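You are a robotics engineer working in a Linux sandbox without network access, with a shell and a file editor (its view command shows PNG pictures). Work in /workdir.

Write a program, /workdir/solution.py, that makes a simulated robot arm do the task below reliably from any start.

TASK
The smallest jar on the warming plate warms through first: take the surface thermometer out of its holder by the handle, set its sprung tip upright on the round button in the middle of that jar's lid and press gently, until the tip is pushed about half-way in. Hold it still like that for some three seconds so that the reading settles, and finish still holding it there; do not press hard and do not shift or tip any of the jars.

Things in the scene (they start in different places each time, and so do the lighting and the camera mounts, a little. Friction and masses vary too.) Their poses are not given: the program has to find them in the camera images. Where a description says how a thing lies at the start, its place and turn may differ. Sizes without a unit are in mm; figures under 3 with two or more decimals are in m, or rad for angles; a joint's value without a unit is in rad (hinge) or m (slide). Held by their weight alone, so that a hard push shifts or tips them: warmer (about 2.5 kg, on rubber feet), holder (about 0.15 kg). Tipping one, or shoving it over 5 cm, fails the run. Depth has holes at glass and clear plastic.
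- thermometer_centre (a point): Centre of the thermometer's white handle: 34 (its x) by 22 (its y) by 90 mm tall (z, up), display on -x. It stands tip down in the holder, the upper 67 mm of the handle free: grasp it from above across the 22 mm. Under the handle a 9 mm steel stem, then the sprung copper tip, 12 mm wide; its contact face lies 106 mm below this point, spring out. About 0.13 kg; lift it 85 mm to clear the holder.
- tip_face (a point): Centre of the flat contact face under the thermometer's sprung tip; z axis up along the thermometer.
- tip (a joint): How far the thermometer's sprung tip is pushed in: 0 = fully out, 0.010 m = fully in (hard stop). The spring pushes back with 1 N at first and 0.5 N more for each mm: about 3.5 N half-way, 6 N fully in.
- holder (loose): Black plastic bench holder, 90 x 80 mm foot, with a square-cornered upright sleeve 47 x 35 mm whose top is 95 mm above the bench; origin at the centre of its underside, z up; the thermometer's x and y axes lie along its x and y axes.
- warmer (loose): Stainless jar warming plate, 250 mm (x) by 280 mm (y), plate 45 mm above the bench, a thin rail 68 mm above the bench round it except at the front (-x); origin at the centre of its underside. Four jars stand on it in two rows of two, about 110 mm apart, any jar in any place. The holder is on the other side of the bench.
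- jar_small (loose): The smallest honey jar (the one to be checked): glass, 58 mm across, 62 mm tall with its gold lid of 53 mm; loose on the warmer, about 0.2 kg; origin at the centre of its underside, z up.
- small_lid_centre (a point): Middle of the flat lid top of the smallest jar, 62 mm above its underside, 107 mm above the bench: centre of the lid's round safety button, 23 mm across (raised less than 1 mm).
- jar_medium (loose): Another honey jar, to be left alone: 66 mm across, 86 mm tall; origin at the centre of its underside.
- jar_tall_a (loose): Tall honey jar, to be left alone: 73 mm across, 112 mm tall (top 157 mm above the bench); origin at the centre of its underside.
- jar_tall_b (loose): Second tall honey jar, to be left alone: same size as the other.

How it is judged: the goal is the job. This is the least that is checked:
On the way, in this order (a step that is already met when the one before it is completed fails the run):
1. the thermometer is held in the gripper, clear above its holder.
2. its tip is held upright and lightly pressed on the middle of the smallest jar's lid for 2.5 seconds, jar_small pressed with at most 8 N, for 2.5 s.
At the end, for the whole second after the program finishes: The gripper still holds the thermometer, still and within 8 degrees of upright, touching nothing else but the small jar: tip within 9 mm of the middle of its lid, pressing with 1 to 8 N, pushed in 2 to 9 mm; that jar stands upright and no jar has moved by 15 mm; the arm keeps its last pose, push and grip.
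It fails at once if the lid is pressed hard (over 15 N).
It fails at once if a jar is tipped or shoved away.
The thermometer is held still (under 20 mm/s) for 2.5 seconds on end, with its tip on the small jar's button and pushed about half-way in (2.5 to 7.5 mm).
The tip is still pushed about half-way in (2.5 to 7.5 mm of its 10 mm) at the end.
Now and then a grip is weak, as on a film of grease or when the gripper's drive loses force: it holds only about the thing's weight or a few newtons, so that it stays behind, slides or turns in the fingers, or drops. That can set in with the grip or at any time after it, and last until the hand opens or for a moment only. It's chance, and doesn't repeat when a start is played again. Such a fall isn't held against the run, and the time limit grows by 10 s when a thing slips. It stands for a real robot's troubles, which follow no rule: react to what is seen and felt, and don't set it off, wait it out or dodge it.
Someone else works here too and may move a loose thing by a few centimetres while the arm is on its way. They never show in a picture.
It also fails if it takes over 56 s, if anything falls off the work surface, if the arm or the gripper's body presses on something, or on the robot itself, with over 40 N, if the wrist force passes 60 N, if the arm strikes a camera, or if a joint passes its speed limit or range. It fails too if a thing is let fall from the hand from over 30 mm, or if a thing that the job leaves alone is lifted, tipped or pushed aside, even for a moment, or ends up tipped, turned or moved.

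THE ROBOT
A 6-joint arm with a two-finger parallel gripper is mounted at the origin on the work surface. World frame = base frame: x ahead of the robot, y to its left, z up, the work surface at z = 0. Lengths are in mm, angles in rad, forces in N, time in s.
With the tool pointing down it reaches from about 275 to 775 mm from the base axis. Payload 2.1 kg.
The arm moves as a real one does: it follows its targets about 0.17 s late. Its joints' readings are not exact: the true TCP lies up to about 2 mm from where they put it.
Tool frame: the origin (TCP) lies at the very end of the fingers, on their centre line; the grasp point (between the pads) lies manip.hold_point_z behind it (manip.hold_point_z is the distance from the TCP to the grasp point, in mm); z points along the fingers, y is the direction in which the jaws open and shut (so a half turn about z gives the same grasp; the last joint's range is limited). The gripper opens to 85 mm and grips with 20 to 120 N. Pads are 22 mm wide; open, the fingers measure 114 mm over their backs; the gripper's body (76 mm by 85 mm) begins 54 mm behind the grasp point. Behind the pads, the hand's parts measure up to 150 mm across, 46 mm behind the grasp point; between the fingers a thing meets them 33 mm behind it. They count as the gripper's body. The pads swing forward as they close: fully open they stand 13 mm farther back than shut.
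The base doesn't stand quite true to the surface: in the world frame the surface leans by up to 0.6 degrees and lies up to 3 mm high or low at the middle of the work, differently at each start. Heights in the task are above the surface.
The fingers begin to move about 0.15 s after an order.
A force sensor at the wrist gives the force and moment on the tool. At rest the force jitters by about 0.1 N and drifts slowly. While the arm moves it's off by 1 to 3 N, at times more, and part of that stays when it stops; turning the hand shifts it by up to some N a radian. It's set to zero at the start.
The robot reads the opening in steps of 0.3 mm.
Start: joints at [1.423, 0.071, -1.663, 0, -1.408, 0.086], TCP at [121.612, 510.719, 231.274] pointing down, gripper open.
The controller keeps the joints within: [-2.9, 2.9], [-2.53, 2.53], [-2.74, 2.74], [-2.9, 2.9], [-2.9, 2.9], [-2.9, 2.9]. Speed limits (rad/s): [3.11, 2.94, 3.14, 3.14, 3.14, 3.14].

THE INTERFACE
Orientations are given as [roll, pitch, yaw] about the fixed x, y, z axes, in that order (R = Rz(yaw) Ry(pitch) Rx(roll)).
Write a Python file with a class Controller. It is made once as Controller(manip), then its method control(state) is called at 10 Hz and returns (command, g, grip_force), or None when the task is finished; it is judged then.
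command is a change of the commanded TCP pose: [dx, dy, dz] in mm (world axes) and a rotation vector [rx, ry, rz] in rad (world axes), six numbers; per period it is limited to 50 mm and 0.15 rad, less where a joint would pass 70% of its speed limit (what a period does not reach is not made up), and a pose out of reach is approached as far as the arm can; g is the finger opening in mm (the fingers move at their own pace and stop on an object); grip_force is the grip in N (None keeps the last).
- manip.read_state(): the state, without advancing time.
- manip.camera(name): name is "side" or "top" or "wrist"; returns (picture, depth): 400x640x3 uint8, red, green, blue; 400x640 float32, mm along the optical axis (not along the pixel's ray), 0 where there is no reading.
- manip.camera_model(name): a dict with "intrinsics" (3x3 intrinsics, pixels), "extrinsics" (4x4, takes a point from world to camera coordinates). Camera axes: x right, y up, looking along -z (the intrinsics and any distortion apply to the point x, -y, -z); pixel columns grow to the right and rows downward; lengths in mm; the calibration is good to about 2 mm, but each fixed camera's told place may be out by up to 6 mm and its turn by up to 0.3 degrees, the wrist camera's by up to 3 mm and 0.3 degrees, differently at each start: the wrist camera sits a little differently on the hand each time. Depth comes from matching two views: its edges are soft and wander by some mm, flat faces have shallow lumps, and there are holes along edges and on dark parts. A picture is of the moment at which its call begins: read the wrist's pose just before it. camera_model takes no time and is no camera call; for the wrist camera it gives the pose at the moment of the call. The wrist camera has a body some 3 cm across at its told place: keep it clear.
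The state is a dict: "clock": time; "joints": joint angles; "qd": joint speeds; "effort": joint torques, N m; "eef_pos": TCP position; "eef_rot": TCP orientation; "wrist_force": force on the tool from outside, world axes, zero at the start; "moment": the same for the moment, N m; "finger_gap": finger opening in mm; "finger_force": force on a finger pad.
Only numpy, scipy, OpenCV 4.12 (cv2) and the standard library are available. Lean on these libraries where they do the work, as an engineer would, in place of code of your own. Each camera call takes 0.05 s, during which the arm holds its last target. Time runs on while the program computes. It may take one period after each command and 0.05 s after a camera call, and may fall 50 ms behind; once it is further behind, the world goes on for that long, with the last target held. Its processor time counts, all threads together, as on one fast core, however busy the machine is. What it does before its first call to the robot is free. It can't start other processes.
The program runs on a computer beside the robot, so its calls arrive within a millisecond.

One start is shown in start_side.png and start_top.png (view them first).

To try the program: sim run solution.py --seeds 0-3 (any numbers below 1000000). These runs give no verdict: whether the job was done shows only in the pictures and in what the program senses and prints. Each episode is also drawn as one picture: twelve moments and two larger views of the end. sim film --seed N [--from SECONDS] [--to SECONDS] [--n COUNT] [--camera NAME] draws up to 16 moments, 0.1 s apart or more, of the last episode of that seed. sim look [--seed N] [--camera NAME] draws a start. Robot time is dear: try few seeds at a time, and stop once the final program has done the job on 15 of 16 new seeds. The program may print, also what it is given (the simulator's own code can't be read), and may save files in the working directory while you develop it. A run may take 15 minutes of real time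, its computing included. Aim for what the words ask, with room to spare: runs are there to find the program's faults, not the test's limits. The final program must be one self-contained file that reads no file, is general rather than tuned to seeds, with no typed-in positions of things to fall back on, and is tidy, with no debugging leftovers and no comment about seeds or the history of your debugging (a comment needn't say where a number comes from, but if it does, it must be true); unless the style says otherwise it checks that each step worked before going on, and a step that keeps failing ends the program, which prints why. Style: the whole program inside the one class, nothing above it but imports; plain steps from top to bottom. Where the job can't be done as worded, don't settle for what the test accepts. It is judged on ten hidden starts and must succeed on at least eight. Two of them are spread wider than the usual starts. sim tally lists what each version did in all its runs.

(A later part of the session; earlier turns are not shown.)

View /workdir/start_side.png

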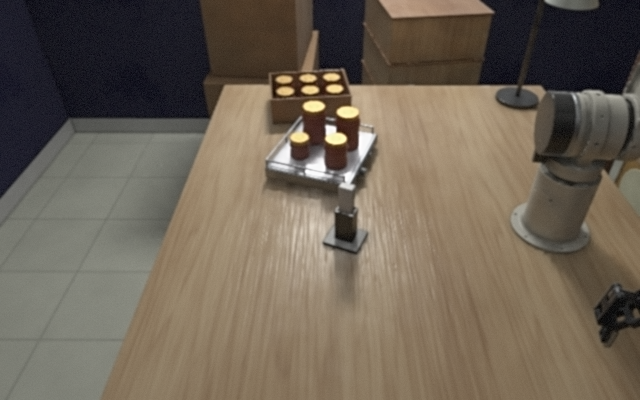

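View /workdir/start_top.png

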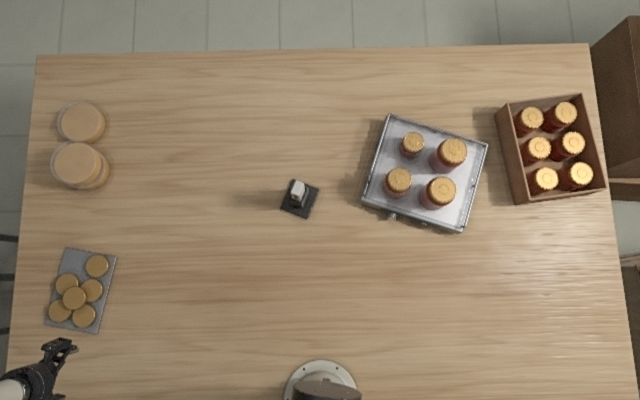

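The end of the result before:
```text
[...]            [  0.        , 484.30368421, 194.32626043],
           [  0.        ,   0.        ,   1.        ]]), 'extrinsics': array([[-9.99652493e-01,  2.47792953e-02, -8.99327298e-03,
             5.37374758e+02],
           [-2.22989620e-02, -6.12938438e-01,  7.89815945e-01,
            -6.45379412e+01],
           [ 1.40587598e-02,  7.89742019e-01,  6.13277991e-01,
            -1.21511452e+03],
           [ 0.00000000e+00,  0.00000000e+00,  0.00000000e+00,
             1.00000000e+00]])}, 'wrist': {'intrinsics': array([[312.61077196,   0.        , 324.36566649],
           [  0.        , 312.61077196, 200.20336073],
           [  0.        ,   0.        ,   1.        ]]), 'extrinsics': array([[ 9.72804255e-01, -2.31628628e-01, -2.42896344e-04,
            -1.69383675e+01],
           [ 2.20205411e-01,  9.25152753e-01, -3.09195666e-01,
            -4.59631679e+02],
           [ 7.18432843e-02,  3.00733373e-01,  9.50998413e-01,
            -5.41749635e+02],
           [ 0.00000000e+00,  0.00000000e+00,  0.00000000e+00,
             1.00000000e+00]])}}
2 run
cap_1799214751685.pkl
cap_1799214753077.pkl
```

```bash
cd /workdir; python3 -c "
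import cv2,numpy as np
I=[cv2.resize(cv2.imread('pics/look_%d.png'%i),(640,400)) for i in range(1,8)]
I.append(I[0]*0)
cv2.imwrite('d/m.png',np.vstack([np.hstack(I[i:i+2]) for i in (0,2,4,6)]))
import pickle,glob
d=pickle.load(open(sorted(glob.glob('d/cap*'))[0],'rb'))
rows=[]
for c in ('top','side','wrist'):
    m,im,D=d[c];K=m['intrinsics'];T=np.linalg.inv(m['extrinsics'])
    v,u=np.mgrid[:400,:640]
    P=np.stack([(u-K[0,2])/K[0,0]*D,-(v-K[1,2])/K[1,1]*D,-D],-1)@T[:3,:3].T+T[:3,3]
    z=cv2.applyColorMap(np.clip((P[...,2]+20)/200*255,0,255).astype('u1'),cv2.COLORMAP_TURBO);z[D==0]=0
    rows.append(np.hstack([im[...,::-1],z])); print(T)
cv2.imwrite('d/z.png',np.vstack(rows))
"
```

View /workdir/d/m.png

View /workdir/d/z.png

```text
[[-4.06384722e-02  9.78391038e-01 -2.02730094e-01  2.99472445e+02]
 [-9.99137054e-01 -4.15345569e-02 -1.65909627e-04 -3.18072447e+00]
 [-8.58262911e-03  2.02548406e-01  9.79234641e-01  1.23611337e+03]
 [ 0.00000000e+00  0.00000000e+00  0.00000000e+00  1.00000000e+00]]
[[-9.99652493e-01 -2.22989620e-02  1.40587598e-02  5.52831891e+02]
 [ 2.47792953e-02 -6.12938438e-01  7.89742019e-01  9.06753438e+02]
 [-8.99327298e-03  7.89815945e-01  6.13277991e-01  8.01008842e+02]
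 [ 0.00000000e+00  0.00000000e+00  0.00000000e+00  1.00000000e+00]]
[[ 9.72804255e-01  2.20205411e-01  7.18432843e-02  1.56612172e+02]
 [-2.31628628e-01  9.25152753e-01  3.00733373e-01  5.84228298e+02]
 [-2.42896344e-04 -3.09195666e-01  9.50998413e-01  3.73082806e+02]
 [ 0.00000000e+00  0.00000000e+00  0.00000000e+00  1.00000000e+00]]
```

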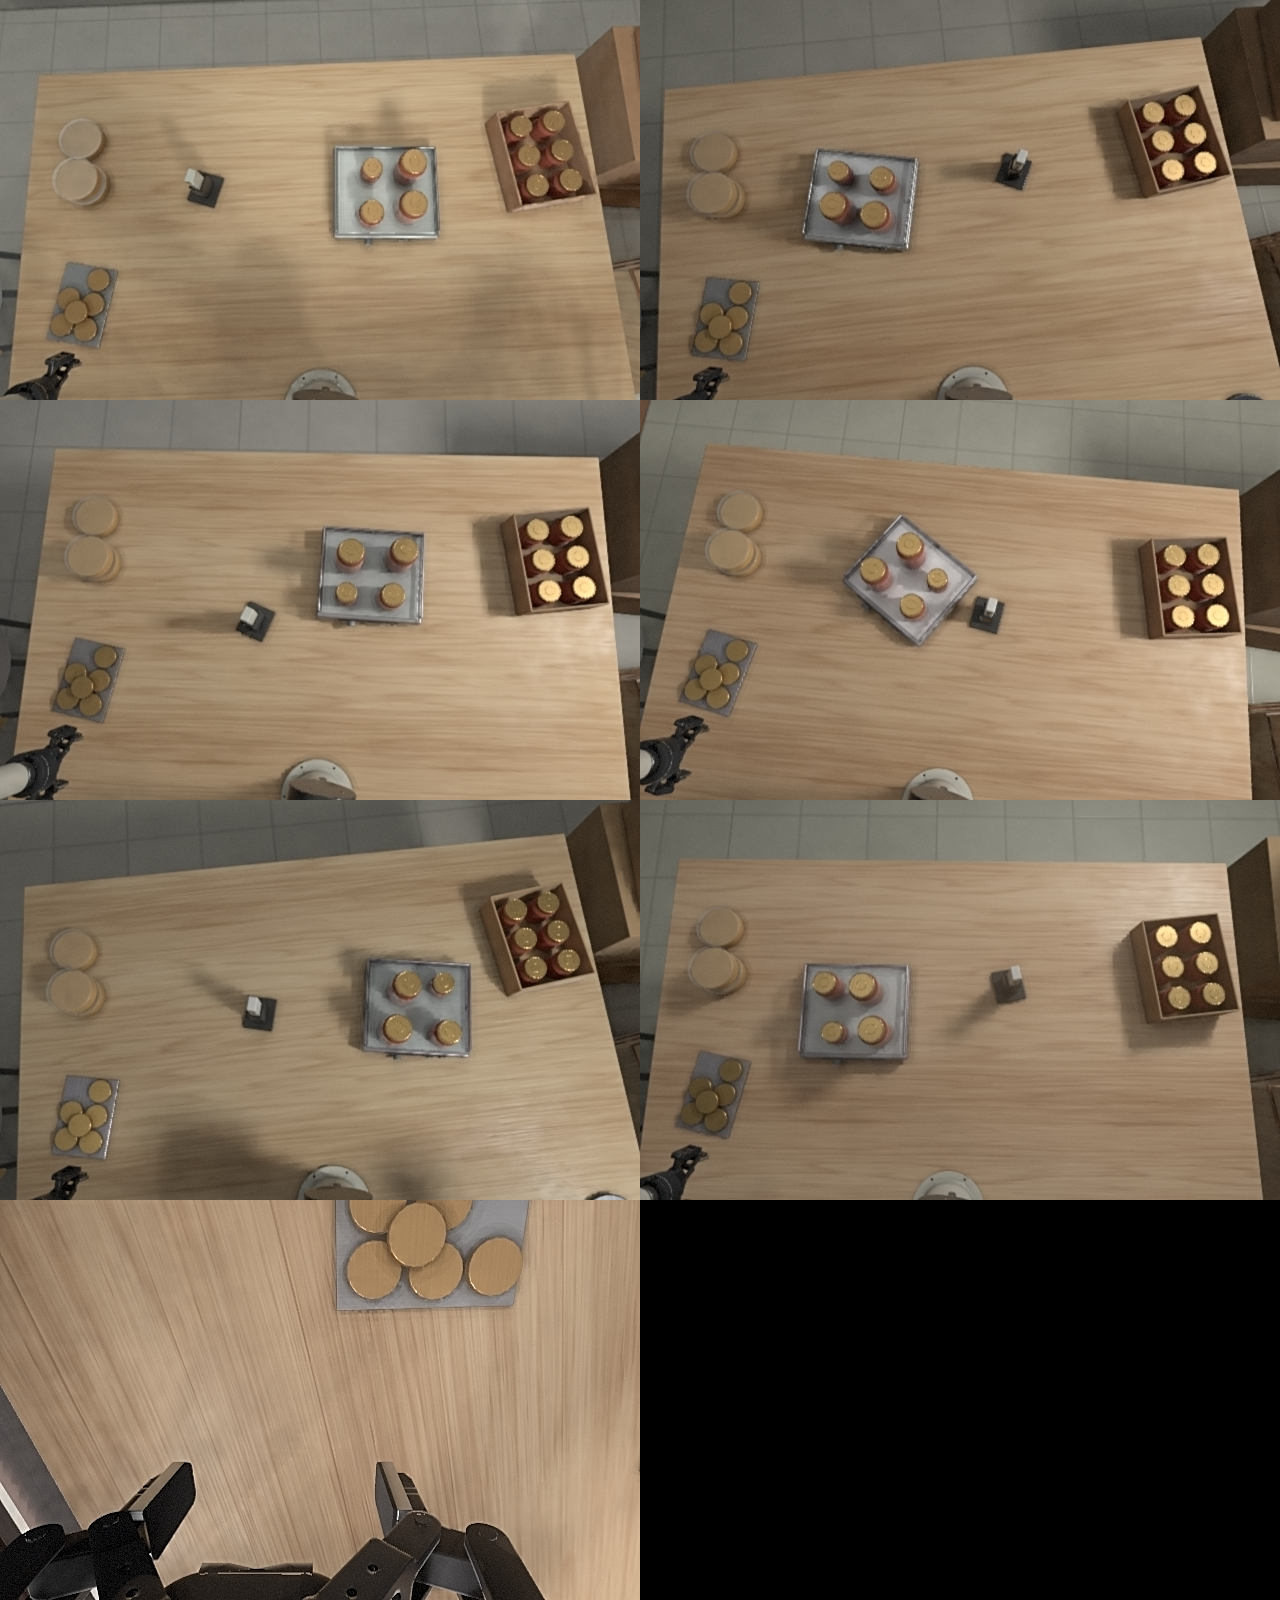

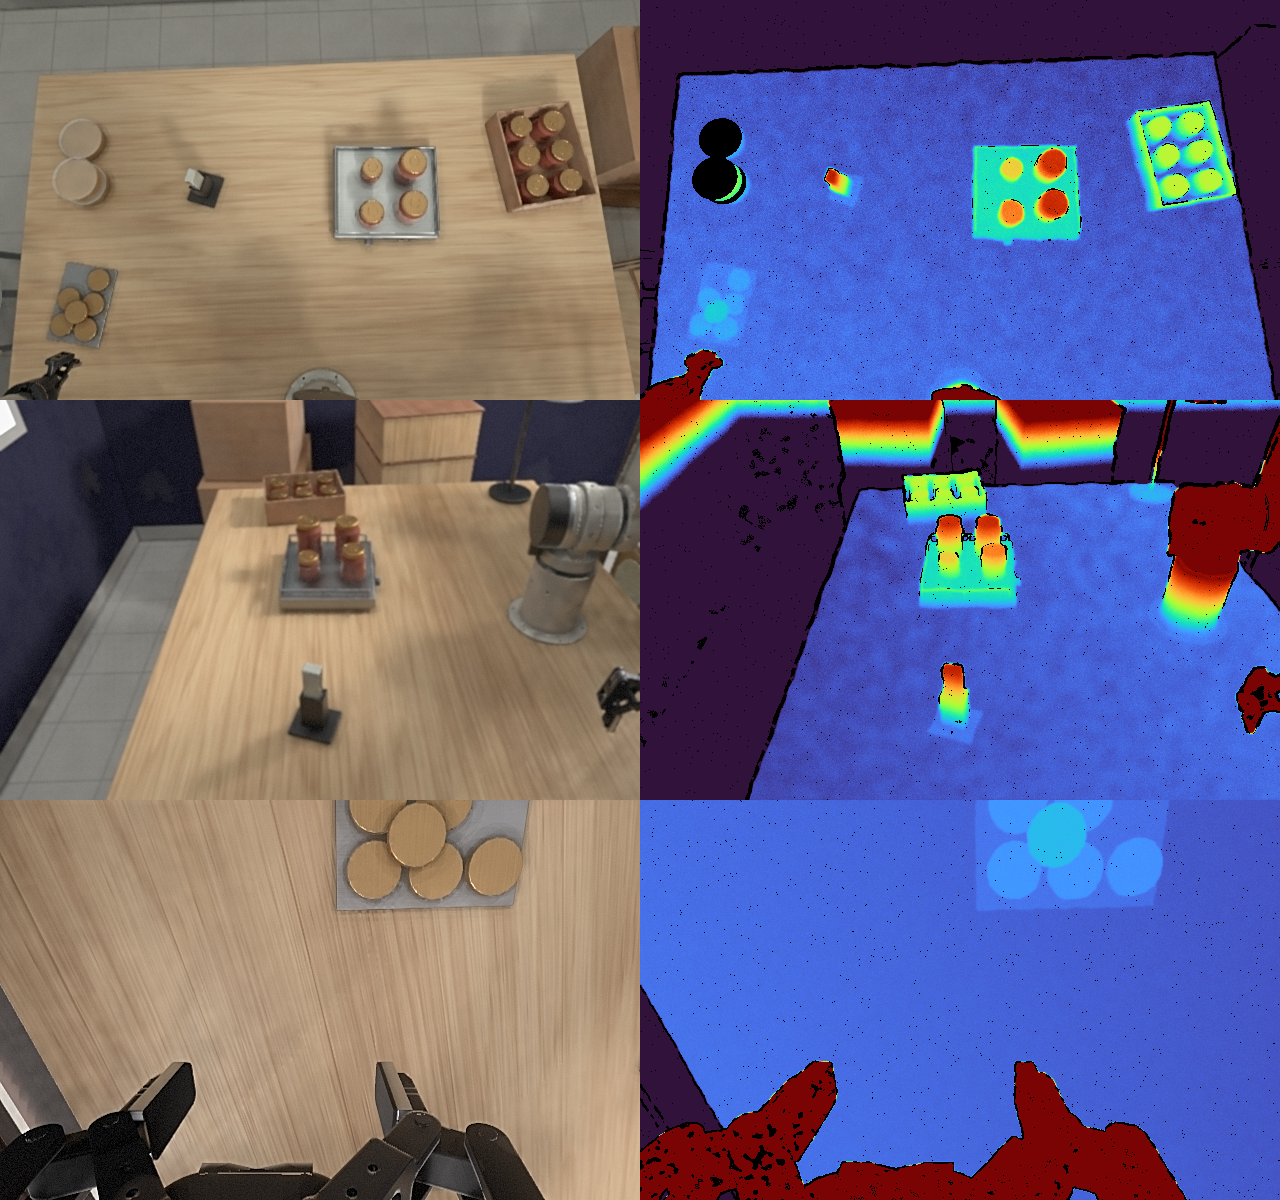

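```bash
cd /workdir; cat > ex.py <<'E'
import numpy as np, pickle, time, cv2
from scipy.spatial.transform import Rotation as Rot
class Controller:
    def __init__(s,m):
        s.m=m; s.gen=s.run(); s.g=85; s.log=[]; s.shots=[]
    def control(s,st):
        s.st=st; s.p=np.array(st['eef_pos']); s.R=Rot.from_euler('xyz',st['eef_rot'])
        s.log.append(st)
        c=next(s.gen,None)
        if c is None:
            pickle.dump((s.log,s.shots),open('/workdir/d/ex_%d.pkl'%(time.time()*1000),'wb')); return None
        return c,s.g,60
    def cloud(s,c,tag=''):
        st=s.m.read_state(); m=s.m.camera_model(c); im,D=s.m.camera(c)
        s.shots.append((tag,c,st,m,im,D))
        K=m['intrinsics'];T=np.linalg.inv(m['extrinsics'])
        v,u=np.mgrid[:400,:640]
        P=np.stack([(u-K[0,2])/K[0,0]*D,-(v-K[1,2])/K[1,1]*D,-D],-1)@T[:3,:3].T+T[:3,3]
        P[D==0]=np.nan
        return P
    def blobs(s,P,lo,hi,c=None,r=0):
        m=(P[...,2]>lo)&(P[...,2]<hi)
        if c is not None: m&=np.hypot(P[...,0]-c[0],P[...,1]-c[1])<r
        else: m&=(np.abs(P[...,1])<450)&(P[...,0]>250)
        m=cv2.morphologyEx(m.astype('u1'),cv2.MORPH_OPEN,np.ones((3,3),'u1'))
        n,l=cv2.connectedComponents(m); o=[]
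        for i in range(1,n):
            q=P[l==i]; o.append((len(q),cv2.minAreaRect(q[:,:2].astype('f4')),np.median(q[:,2])))
        return sorted(o,key=lambda a:-a[0])
    def move(s,p,yaw,v=300):
        R=Rot.from_euler('xyz',[np.pi,0,yaw]); d=np.array(p)-s.cp; r=(R*s.cR.inv()).as_rotvec()
        n=int(max(np.linalg.norm(d)/v*15,np.linalg.norm(r)/1.0*15,2))+1
        t=np.linspace(0,1,n+1); w=np.diff(t*t*(3-2*t))
        for k in w: yield np.r_[d*k,r*k]
        s.cp=np.array(p,float); s.cR=R
        yield from s.wait(5)
        print('%.1f'%s.st['clock'],'err',(s.p-s.cp).round(2),s.st['wrist_force'].round(2))
    def wait(s,n):
        for _ in range(n): yield np.zeros(6)
    def run(s):
        s.cp=s.p.copy(); s.cR=s.R
        P=s.cloud('top','start'); s.cloud('side','start'); s.cloud('wrist','start')
        b=s.blobs(P,148,175); print(b)
        h=[x for x in b if max(x[1][1])<50][0]; hp=np.array(h[1][0])
        b=s.blobs(P,97,117); print(b)
        j=np.array([x for x in b if 40<min(x[1][1]) and max(x[1][1])<65][0][1][0])
        yield from s.move([*s.cp[:2],260],1.337)
        yield from s.move([*hp,240],0)
        P=s.cloud('wrist','over'); s.cloud('top','over'); s.cloud('side','over')
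        n,(c,wh,a),z=s.blobs(P,155,172,hp,50)[0]; print(n,c,wh,a,z)
        a=np.radians(a+(90 if wh[0]<wh[1] else 0)); a=(a+np.pi/2)%np.pi-np.pi/2
        yield from s.move([*c,190],a)
        P=s.cloud('wrist','near')
        n,(c,wh,a2),z=s.blobs(P,z-5,z+8,hp,50)[0]; print(n,c,wh,a2,z,np.degrees(a))
        yield from s.move([*c,z-41],a,150)
        s.cloud('wrist','down')
        s.g=0
        yield from s.wait(15)
        s.cloud('wrist','grip')
        yield from s.move([*c,z-41+100],a,100)
        s.cloud('wrist','lift');s.cloud('side','lift')
        yield from s.move([*c,300],a)
        yield from s.move([*j,300],a)
        P=s.cloud('wrist','overjar');s.cloud('side','overjar');s.cloud('top','overjar')
        b=s.blobs(P,100,114,j,50); print(b); j=b[0][1][0]; zl=b[0][2]
        yield from s.move([*j,zl+110+25],a)
        s.cloud('wrist','25');s.cloud('side','25')
        yield from s.move([*j,zl+110+6],a,50)
        s.cloud('wrist','6')
        yield from s.wait(5)
        f0=s.st['wrist_force'][2]
        for i in range(50):
            print(round(s.p[2]-zl-110,2),(s.st['wrist_force']).round(2))
            if s.st['wrist_force'][2]-f0>3.3: break
            yield np.array([0,0,-.4,0,0,0])
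        for i in range(20):
            print(round(s.p[2]-zl-110,2),(s.st['wrist_force']).round(2))
            yield np.zeros(6)
        s.cloud('wrist','press');s.cloud('side','press')
E
sim run ex.py --seeds 0
```

```text
seed 0: stopped at 0.15 s: the program stopped with an error, or used up its computing time (0.15 s)
  peaks (forces smoothed over 0.04 s; joint_speed as a share of its limit): {'wrist_N': 0.01, 'joint_speed': 0.0}
  printed:
    Traceback (most recent call last):
      File "/workdir/ex.py", line 9, in control
        c=next(s.gen,None)
      File "/workdir/ex.py", line 46, in run
        j=np.array([x for x in b if 40<min(x[1][1]) and max(x[1][1])<65][0][1][0])
                   ~~~~~~~~~~~~~~~~~~~~~~~~~~~~~~~~~~~~~~~~~~~~~~~~~~~~~^^^
    IndexError: list index out of range
    [(530, ((617.6703491210938, 135.05679321289062), (62.30537796020508, 61.961708068847656), 89.47062683105469), np.float64(166.58030229449605)), (530, ((611.627197265625, 29.89456558227539), (61.02415084838867, 60.32856369018555), 89.05229187011719), np.float64(164.67716182583308)), (121, ((583.5042724609375, -191.77195739746094), (24.087966918945312, 32.19888687133789), 84.24067687988281), np.float64(166.51029905308383))]
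    [(59, ((510.0491943359375, 150.20156860351562), (11.218622207641602, 35.2451171875), 34.259986877441406), np.float64(111.54440339409348)), (38, ((567.0202026367188, -188.1951141357422), (23.617982864379883, 9.286848068237305), 73.49649810791016), np.float64(101.95486397203297)), (30, ((541.1163330078125, 161.44129943847656), (32.00819778442383, 8.909908294677734), 43.06875228881836), np.float64(113.8424856843153)), (24, ((508.1831970214844, 175.65032958984375), (15.867457389831543, 7.760597229003906), 73.80681610107422), np.float64(111.80509522618502)), (9, ((581.3759155273438, -179.94261169433594), (8.207099914550781, 3.277285575866699), 15.494587898254395), np.float64(102.2921889598183)), (9, ((545.4151611328125, 149.8272705078125), (8.48214054107666, 5.093015670776367), 12.6259126663208), np.float64(111.83973213078366)), (9, ((527.520263671875, 176.18736267089844), (6.010561466217041, 5.546061992645264), 1.5803616046905518), np.float64(115.57724623227432))]
1 run
```

```bash
cd /workdir; python3 - <<'E'
s=open('ex.py').read()
s=s.replace("""        b=s.blobs(P,148,175)""","""        q=P[::4,::4].reshape(-1,3); q=q[(np.abs(q[:,2])<25)&(q[:,0]>200)&(q[:,0]<800)&(np.abs(q[:,1])<500)]
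        for t in (10,5,3,3):
            A=np.c_[q[:,:2],np.ones(len(q))]; pl=np.linalg.lstsq(A,q[:,2],rcond=None)[0]; q=q[np.abs(A@pl-q[:,2])<t]
        print(pl); P[...,2]-=P[...,:2]@pl[:2]+pl[2]
        b=s.blobs(P,148,175)""").replace("s.blobs(P,155,172,hp,50)","s.blobs(P,150,175,hp,50)").replace("s.blobs(P,100,114,j,50)","s.blobs(P,97,117,j,50)")
open('ex.py','w').write(s)
E
sim run ex.py --seeds 0
```

```text
seed 0: ran (23.85 s)
  peaks (forces smoothed over 0.04 s; joint_speed as a share of its limit): {'wrist_N': 7.41, 'joint_speed': 0.25}
  printed:
    [-2.56822727e-04  6.75797317e-03  8.78745405e+00]
    [(469, ((610.7953491210938, 30.81541633605957), (58.430641174316406, 56.66661071777344), 88.63836669921875), np.float64(156.1553995927706)), (457, ((617.2164916992188, 133.4579315185547), (56.60495376586914, 59.217105865478516), 85.41830444335938), np.float64(157.5341749651421)), (110, ((584.4260864257812, -191.58230590820312), (33.399906158447266, 20.738771438598633), 6.303014755249023), np.float64(159.52415318920487))]
    [(295, ((525.1802368164062, 161.71734619140625), (45.101646423339844, 46.18933868408203), 87.947265625), np.float64(105.25026735197706)), (12, ((568.2740478515625, -192.27801513671875), (2.5993499755859375, 9.608600616455078), 7.367159366607666), np.float64(103.9478897192325))]
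    0.9 err [0.01 0.13 0.34] [-0.01 -0.15 -0.15]
    5.8 err [0.02 0.31 0.65] [ 0.8  -1.   -0.26]
    1248 (577.2071533203125, -194.30479431152344) (38.21525192260742, 22.59367561340332) 5.683866500854492 164.29499171095796
    6.7 err [0.23 0.17 0.6 ] [ 0.88 -0.59  0.21]
    1782 (579.0125122070312, -195.3458709716797) (33.95403289794922, 21.12223243713379) 7.314959526062012 164.33718913892594 5.683866500854487
    8.0 err [0.21 0.19 0.8 ] [ 1.16 -0.33 -0.16]
    11.7 err [0.01 0.25 0.25] [ 0.38 -0.6  -1.53]
    12.7 err [-0.11  0.18  0.41] [ 0.98 -0.58 -1.28]
    15.1 err [ 0.15 -0.24  0.44] [ 0.76 -1.03 -1.25]
    [(1624, ((519.2725830078125, 162.05343627929688), (51.91551971435547, 52.1399040222168), 86.71038055419922), np.float64(111.15071236042778))]
    16.0 err [0.28 0.2  0.82] [ 0.84 -0.4  -1.19]
    17.2 err [0.1  0.19 0.53] [ 0.95 -1.11 -1.21]
    6.39 [ 0.76 -1.02 -1.57]
    6.38 [ 0.7  -0.87 -1.81]
    6.19 [ 0.71 -0.68 -1.31]
    5.79 [ 0.91 -1.03 -1.16]
    5.39 [ 0.94 -0.98 -1.32]
    5.0 [ 0.47 -1.2  -1.33]
    4.61 [ 0.96 -1.14 -1.38]
    4.22 [ 0.57 -1.19 -1.25]
    3.82 [ 0.84 -0.94 -0.97]
    3.42 [ 0.79 -0.72 -1.61]
    3.02 [ 0.75 -1.02 -1.26]
    2.61 [ 0.7  -0.83 -1.32]
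    2.22 [ 0.99 -0.85 -1.52]
    1.82 [ 1.12 -1.27 -1.29]
    1.41 [ 1.11 -1.15 -1.29]
    1.03 [ 0.65 -0.75 -1.25]
    0.62 [ 0.76 -0.96 -1.71]
    0.21 [ 0.49 -0.71 -1.29]
    -0.13 [ 0.72 -0.92 -0.59]
    -0.43 [ 0.76 -0.59  0.15]
    -0.85 [ 0.52 -0.83  0.31]
    -1.28 [ 0.47 -0.83  0.33]
    -1.69 [ 0.48 -0.92  0.93]
    -2.11 [ 0.44 -0.68  0.72]
    -2.49 [ 0.88 -0.77  1.46]
    -2.9 [ 0.54 -0.42  1.35]
    -3.31 [ 0.55 -0.5   1.5 ]
    -3.71 [ 0.63 -0.49  1.75]
    -3.71 [ 0.63 -0.49  1.75]
    -4.08 [ 0.73 -0.66  1.69]
    -4.28 [ 0.97 -0.42  1.94]
    -4.32 [ 1.03 -0.52  2.06]
    -4.34 [ 0.83 -0.57  2.15]
    -4.36 [ 0.99 -0.26  2.1 ]
    -4.37 [ 0.95 -0.43  2.08]
    -4.38 [ 1.1  -0.21  1.88]
    -4.39 [ 1.01 -0.38  1.81]
    -4.38 [ 0.97 -0.5   1.91]
    -4.4 [ 1.25 -0.4   2.03]
    -4.39 [ 0.69 -0.09  2.  ]
    -4.39 [ 1.11 -0.03  2.09]
    -4.4 [0.95 0.08 1.87]
    -4.39 [ 1.16 -0.33  2.08]
    -4.4 [ 0.89 -0.39  1.97]
    -4.4 [ 0.96 -0.28  2.17]
    -4.4 [ 0.75 -0.11  1.94]
    -4.4 [ 0.95 -0.41  1.86]
    -4.39 [1.02 0.04 1.95]
seed 0 drawn, picture: /workdir/pics/film_4_0.png
1 run
```

```bash
cd /workdir; cat > u.py <<'E'
import cv2,numpy as np,pickle,glob
from scipy.spatial.transform import Rotation as Rot
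def cloud(m,D):
    K=m['intrinsics'];T=np.linalg.inv(m['extrinsics'])
    v,u=np.mgrid[:400,:640]
    P=np.stack([(u-K[0,2])/K[0,0]*D,-(v-K[1,2])/K[1,1]*D,-D],-1)@T[:3,:3].T+T[:3,3]
    P[D==0]=np.nan
    return P
def tool(st,P): return (P-st['eef_pos'])@Rot.from_euler('xyz',st['eef_rot']).as_matrix()
def col(z,lo,hi):
    c=cv2.applyColorMap(np.clip((np.nan_to_num(z)-lo)/(hi-lo)*255,0,255).astype('u1'),cv2.COLORMAP_TURBO);c[np.isnan(z)]=0;return c
E
python3 -c "
from u import *
log,sh=pickle.load(open(sorted(glob.glob('d/ex*'))[-1],'rb'))
r=[]
for tag,c,st,m,im,D in sh:
    if c=='wrist' and tag!='start':
        r.append(np.hstack([im[...,::-1],col(cloud(m,D)[...,2]-st['eef_pos'][2],-150,60)]));print(tag)
cv2.imwrite('d/a.png',np.vstack(r[:4]));cv2.imwrite('d/b.png',np.vstack([r[i] for i in (4,5,6,8)]))
"
```

View /workdir/d/a.png

View /workdir/d/b.png

View /workdir/pics/film_4_0.png

```text
over
near
down
grip
lift
overjar
25
6
press
```

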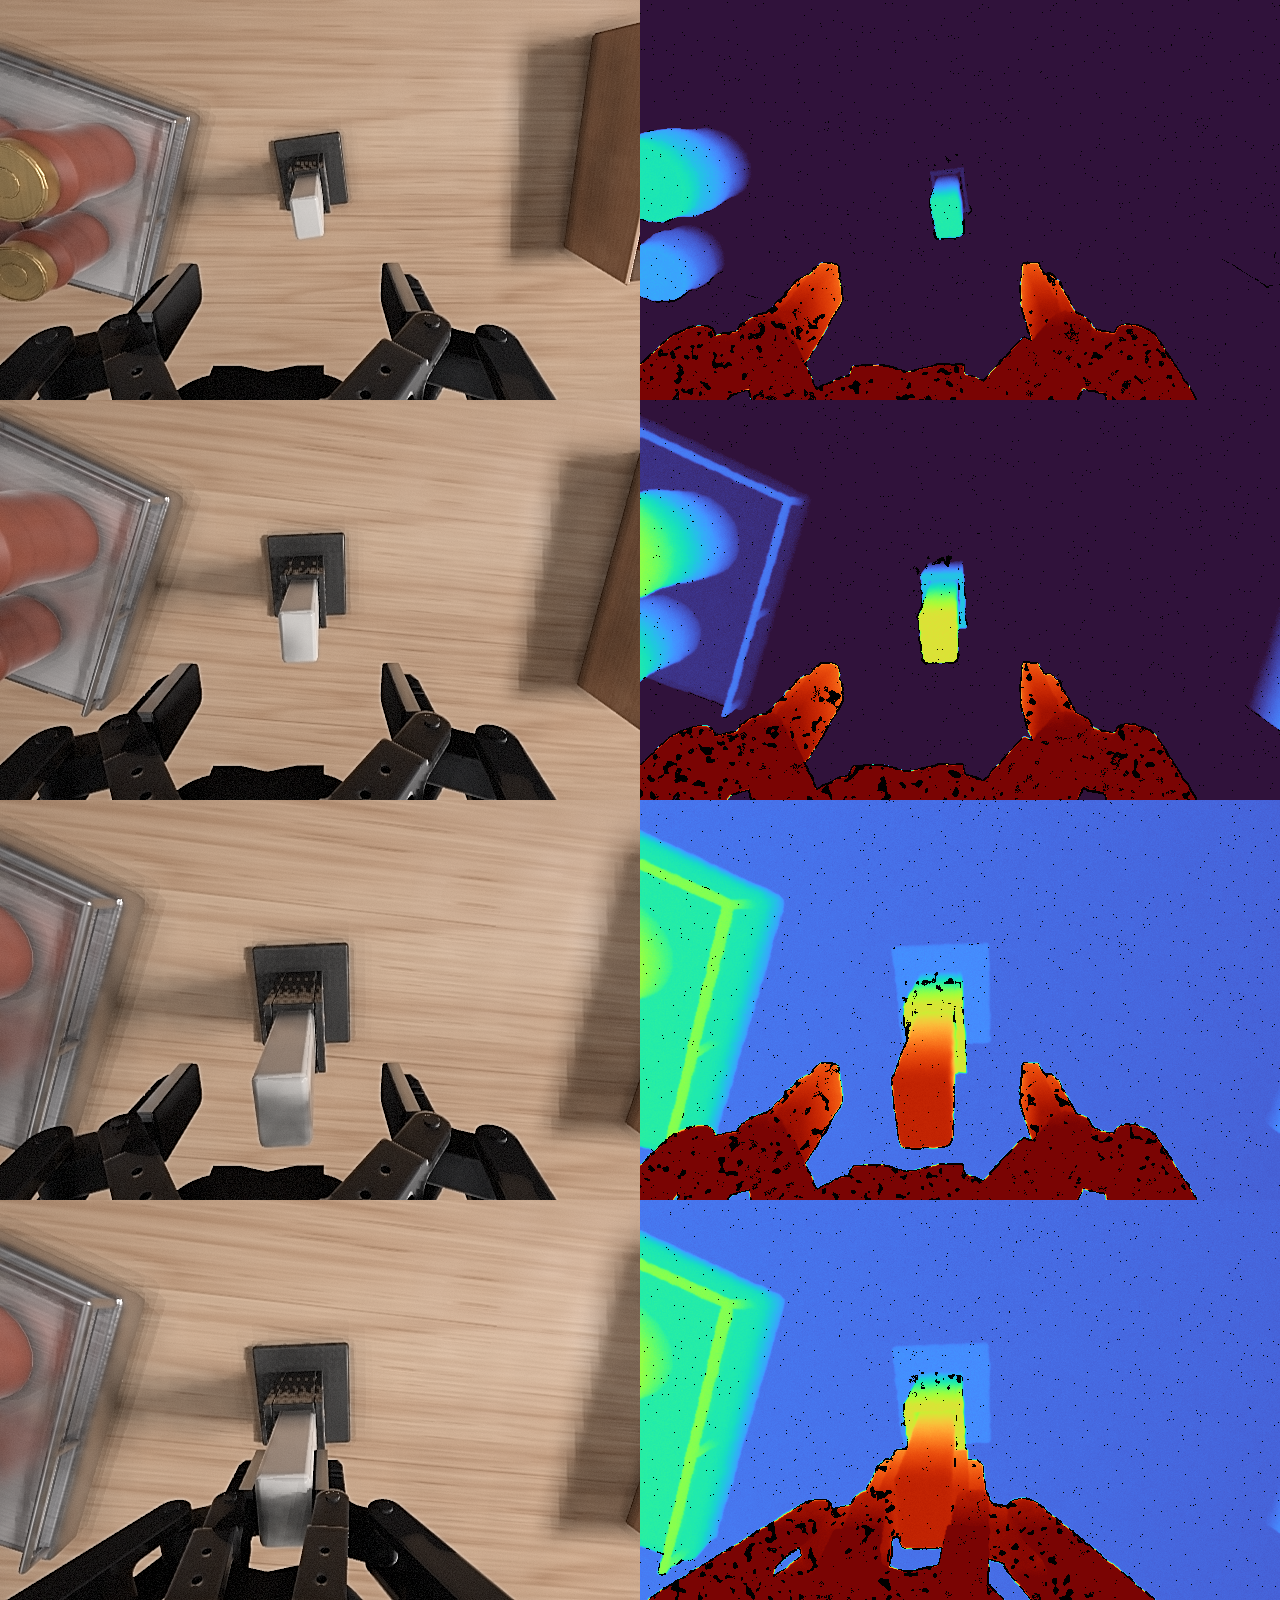

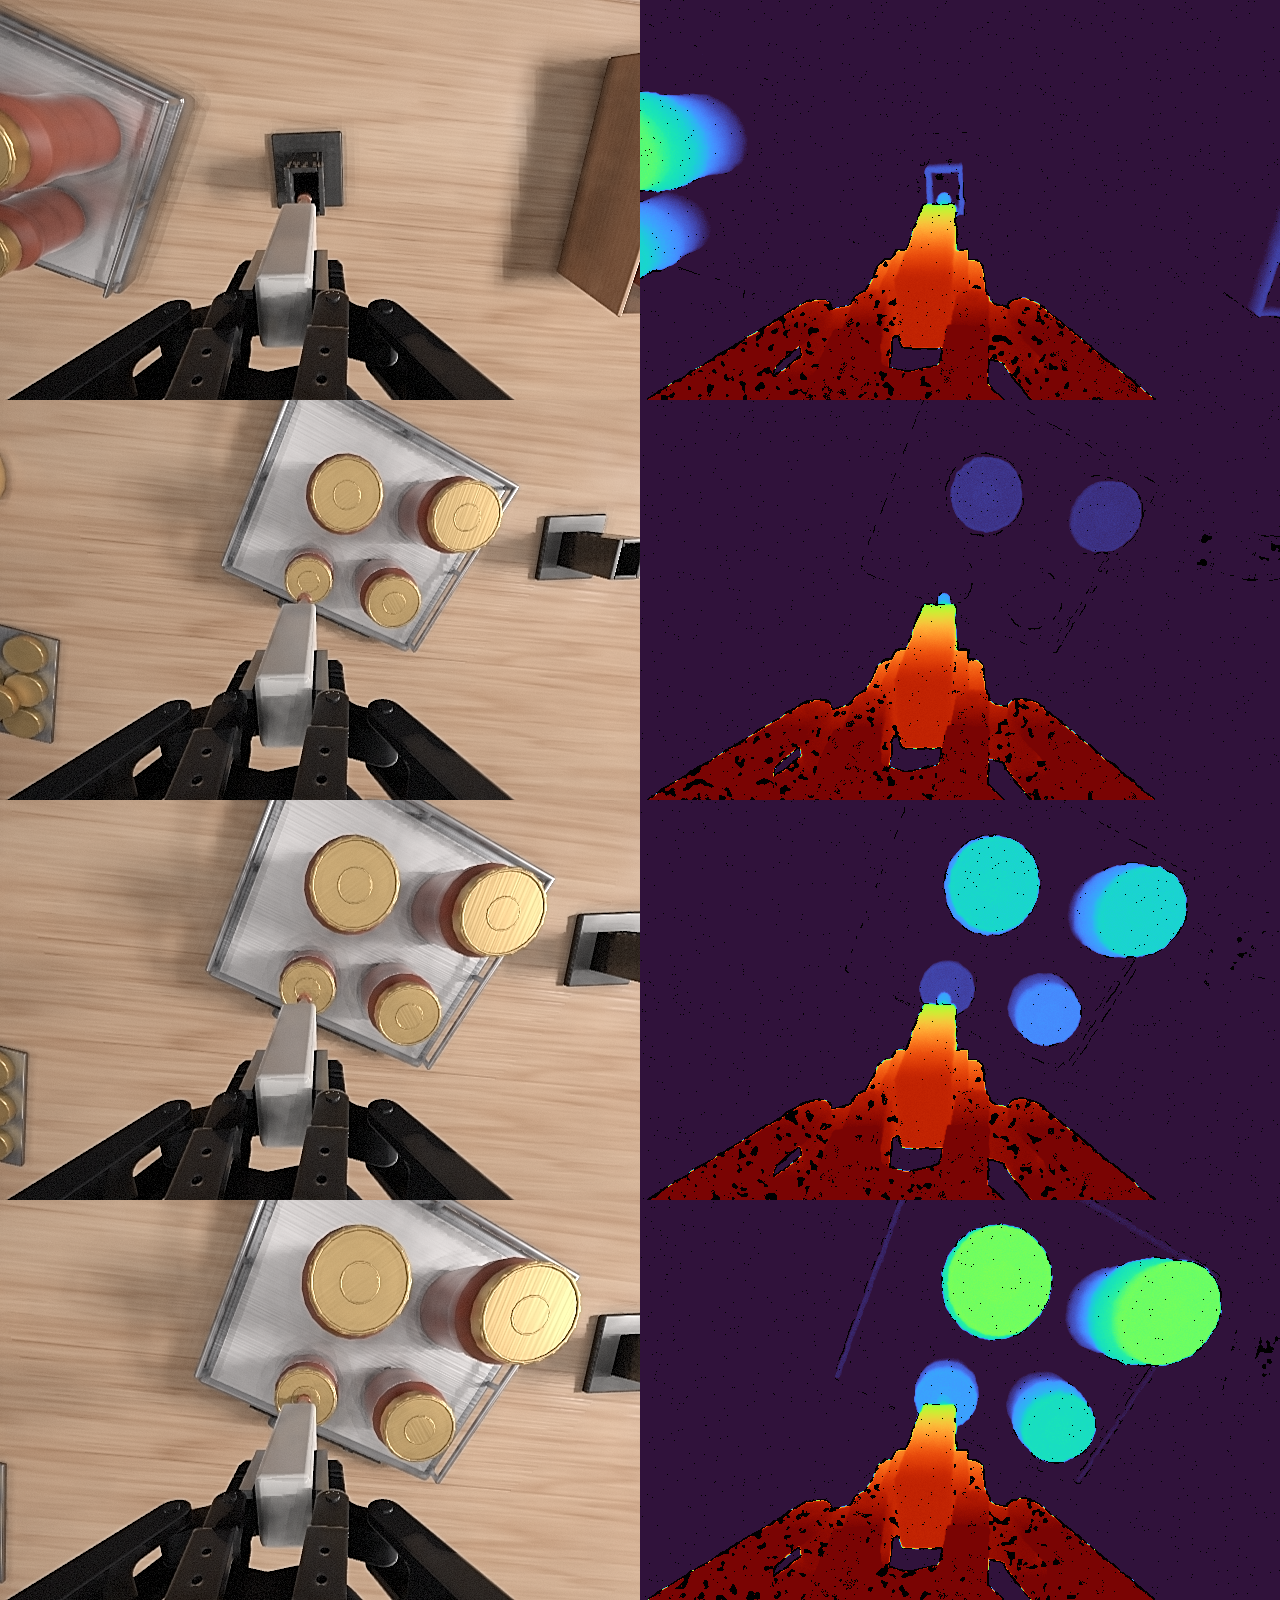

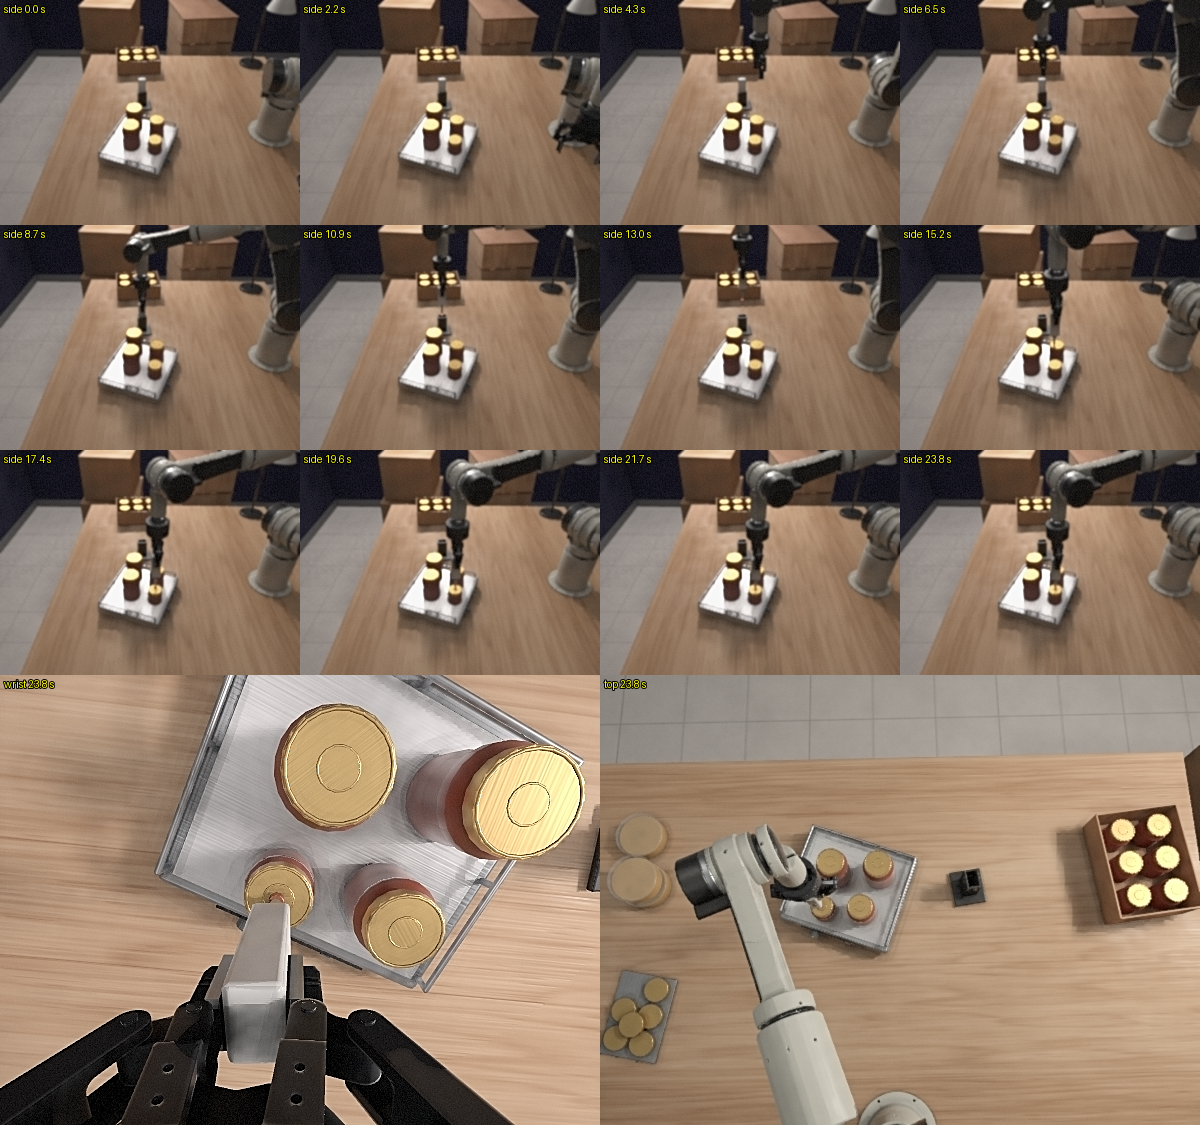

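```bash
cd /workdir; python3 -c "
from u import *
np.set_printoptions(precision=2,suppress=True,linewidth=150)
log,sh=pickle.load(open(sorted(glob.glob('d/ex*'))[-1],'rb'))
for s in log[76:125]: print(round(s['clock'],2),s['eef_pos'],s['wrist_force'],s['moment'],round(s['finger_gap'],1),round(s['finger_force'],1))
r=[]
for tag,c,st,m,im,D in sh:
    if c=='wrist' and tag in('start','down','grip','lift','overjar','press'):
        Q=tool(st,cloud(m,D)); k=(np.abs(Q[...,0])<45)&(np.abs(Q[...,1])<60)&(Q[...,2]>-60)&(Q[...,2]<130)
        q=Q[k];cc=im[k][:,::-1]
        a=np.full((800,900,3),(90,40,0),'u1')
        for p,c_ in zip(q,cc):
            if abs(p[1])<9: cv2.circle(a,(int(200+p[0]*4),int(250+p[2]*4)),1,c_.tolist(),-1)
            cv2.circle(a,(int(650+p[1]*4),int(250+p[2]*4)),1,c_.tolist(),-1)
        cv2.line(a,(200,0),(200,800),(0,255,0));cv2.line(a,(650,0),(650,800),(0,255,0));cv2.line(a,(0,250),(900,250),(0,255,0))
        r.append(cv2.resize(a,None,fx=.7,fy=.7,interpolation=cv2.INTER_AREA))
cv2.imwrite('d/a.png',np.vstack([np.hstack(r[:3]),np.hstack(r[3:])]))
"
```

View /workdir/d/a.png

```text
7.95 [ 579.22 -195.16  124.13] [ 1.16 -0.33 -0.16] [-0.01 -0.03 -0.02] 85.1 0.0
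8.1 [ 579.17 -195.15  124.  ] [ 1.33 -0.09  0.09] [-0.   -0.04 -0.01] 85.1 0.0
8.2 [ 579.12 -195.13  123.86] [ 1.14 -0.47 -0.11] [-0.02 -0.04 -0.02] 79.4 0.0
8.3 [ 579.09 -195.13  123.79] [ 1.26 -0.45 -0.21] [-0.01 -0.04 -0.02] 65.7 0.0
8.4 [ 579.08 -195.13  123.77] [ 1.01 -0.69 -0.06] [-0.02 -0.03 -0.02] 51.3 0.0
8.5 [ 579.07 -195.13  123.75] [ 1.23 -0.36 -0.04] [-0.02 -0.03 -0.01] 35.5 0.0
8.6 [ 579.13 -195.14  123.84] [1.62 0.06 2.71] [ 0.12 -0.02  0.  ] 21.4 58.3
8.7 [ 579.12 -195.13  123.82] [ 0.97 -0.21  7.23] [ 0.11 -0.01 -0.01] 21.4 58.9
8.8 [ 579.12 -195.13  123.82] [ 0.89 -0.35  7.36] [ 0.1  -0.01 -0.01] 21.4 58.9
8.9 [ 579.12 -195.13  123.82] [ 0.66 -0.26  7.17] [ 0.11 -0.01 -0.01] 21.4 58.9
9.0 [ 579.12 -195.13  123.82] [ 0.79 -0.25  7.22] [ 0.1  -0.01 -0.01] 21.4 58.9
9.1 [ 579.12 -195.13  123.82] [ 0.8  -0.03  7.33] [ 0.09 -0.01 -0.01] 21.4 58.9
9.2 [ 579.12 -195.13  123.82] [ 0.81 -0.27  7.21] [ 0.1  -0.01 -0.01] 21.4 58.9
9.3 [ 579.12 -195.13  123.82] [ 0.88 -0.35  7.32] [ 0.1  -0.01 -0.01] 21.4 58.9
9.4 [ 579.12 -195.14  123.82] [ 1.04 -0.37  7.24] [ 0.1  -0.01 -0.01] 21.4 58.9
9.5 [ 579.12 -195.13  123.82] [ 0.63 -0.32  7.17] [ 0.1  -0.01 -0.01] 21.4 58.9
9.65 [ 579.12 -195.13  123.82] [ 0.75 -0.49  7.46] [ 0.1  -0.01 -0.01] 21.4 58.9
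9.75 [ 579.07 -195.11  123.86] [ 1.53 -1.    1.04] [-0.01 -0.18 -0.01] 21.4 58.4
9.85 [ 578.17 -194.88  124.87] [ 1.27 -0.65 -1.31] [-0.01 -0.1  -0.01] 21.4 58.4
9.95 [ 578.39 -194.93  129.26] [ 0.41 -0.52 -1.8 ] [-0.03 -0.02 -0.01] 21.4 58.4
10.05 [ 578.81 -195.05  135.65] [ 0.45  0.32 -2.07] [ 0.   -0.02 -0.01] 21.4 58.4
10.15 [ 579.   -195.09  142.97] [ 1.01  0.41 -2.28] [-0.01 -0.03 -0.01] 21.4 58.4
10.25 [ 579.08 -195.11  151.03] [-0.64 -0.41 -1.43] [-0.03 -0.03 -0.01] 21.4 58.4
10.35 [ 579.13 -195.13  159.73] [ 0.65 -1.85 -2.17] [-0.04 -0.01 -0.  ] 21.4 58.4
10.45 [ 579.17 -195.13  168.84] [ 0.41  0.17 -2.19] [-0.02 -0.03 -0.02] 21.4 58.4
10.55 [ 579.19 -195.14  178.09] [ 1.22 -0.97 -0.86] [-0.02 -0.03 -0.  ] 21.4 58.4
10.65 [ 579.2  -195.15  187.2 ] [ 1.45 -1.61 -0.59] [-0.02 -0.03 -0.01] 21.4 58.4
10.75 [ 579.2  -195.14  195.86] [ 0.33 -1.72 -0.51] [-0.03 -0.02 -0.01] 21.4 58.4
10.85 [ 579.2  -195.14  203.79] [ 0.17 -1.46 -1.92] [-0.01 -0.02 -0.  ] 21.4 58.4
10.95 [ 579.18 -195.15  210.7 ] [ 1.52 -1.28 -1.72] [-0.03 -0.03 -0.02] 21.4 58.4
11.05 [ 579.17 -195.14  216.32] [ 1.75 -0.59 -1.32] [-0.03 -0.03 -0.01] 21.4 58.4
11.15 [ 579.17 -195.13  220.34] [ 0.08 -0.78 -1.85] [-0.03 -0.02 -0.02] 21.4 58.4
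11.25 [ 579.13 -195.12  222.53] [ 0.52 -0.76 -1.49] [-0.04 -0.01 -0.01] 21.4 58.4
11.35 [ 579.04 -195.1   223.24] [ 0.21 -0.85 -1.75] [-0.03 -0.01 -0.  ] 21.4 58.4
11.45 [ 578.99 -195.09  223.41] [ 0.2  -0.77 -1.91] [-0.03 -0.01 -0.01] 21.4 58.4
11.55 [ 579.   -195.08  223.48] [ 0.6  -0.56 -1.7 ] [-0.03 -0.01 -0.  ] 21.4 58.4
11.65 [ 579.02 -195.09  223.58] [ 0.38 -0.6  -1.53] [-0.03 -0.02 -0.01] 21.4 58.4
11.85 [ 578.81 -195.04  224.28] [ 0.22 -1.32 -2.14] [-0.03 -0.02 -0.  ] 21.4 58.4
11.95 [ 578.37 -194.92  231.34] [ 2.56 -1.57 -3.69] [-0.02 -0.04 -0.01] 21.4 58.4
12.05 [ 578.79 -195.05  250.1 ] [ 0.69 -0.24 -3.79] [-0.03 -0.02 -0.01] 21.4 58.4
12.15 [ 579.66 -195.34  274.31] [ 2.44 -1.25 -1.14] [-0.02 -0.04 -0.02] 21.4 58.4
12.25 [ 580.18 -195.49  292.2 ] [ 0.77  0.55 -0.  ] [-0.02 -0.02 -0.02] 21.4 58.4
12.35 [ 579.7  -195.38  298.52] [ 1.06 -0.2  -1.07] [-0.01 -0.01 -0.  ] 21.4 58.4
12.45 [ 578.95 -195.18  299.67] [ 0.13 -0.65 -1.1 ] [-0.02 -0.02 -0.  ] 21.4 58.4
12.55 [ 578.84 -195.15  300.24] [ 0.82 -0.54 -1.13] [-0.01 -0.03 -0.01] 21.4 58.4
12.65 [ 578.9  -195.17  300.41] [ 0.98 -0.58 -1.28] [-0.02 -0.02 -0.01] 21.4 58.4
12.75 [ 578.92 -195.18  300.4 ] [ 0.59 -0.78 -1.15] [-0.02 -0.03 -0.  ] 21.4 58.4
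12.85 [ 578.73 -193.88  300.11] [ 0.56 -1.33 -1.21] [-0.07 -0.05 -0.02] 21.4 58.4
12.95 [ 577.6  -188.1   299.56] [ 0.73 -2.32 -0.86] [-0.09 -0.03 -0.02] 21.4 58.4
```

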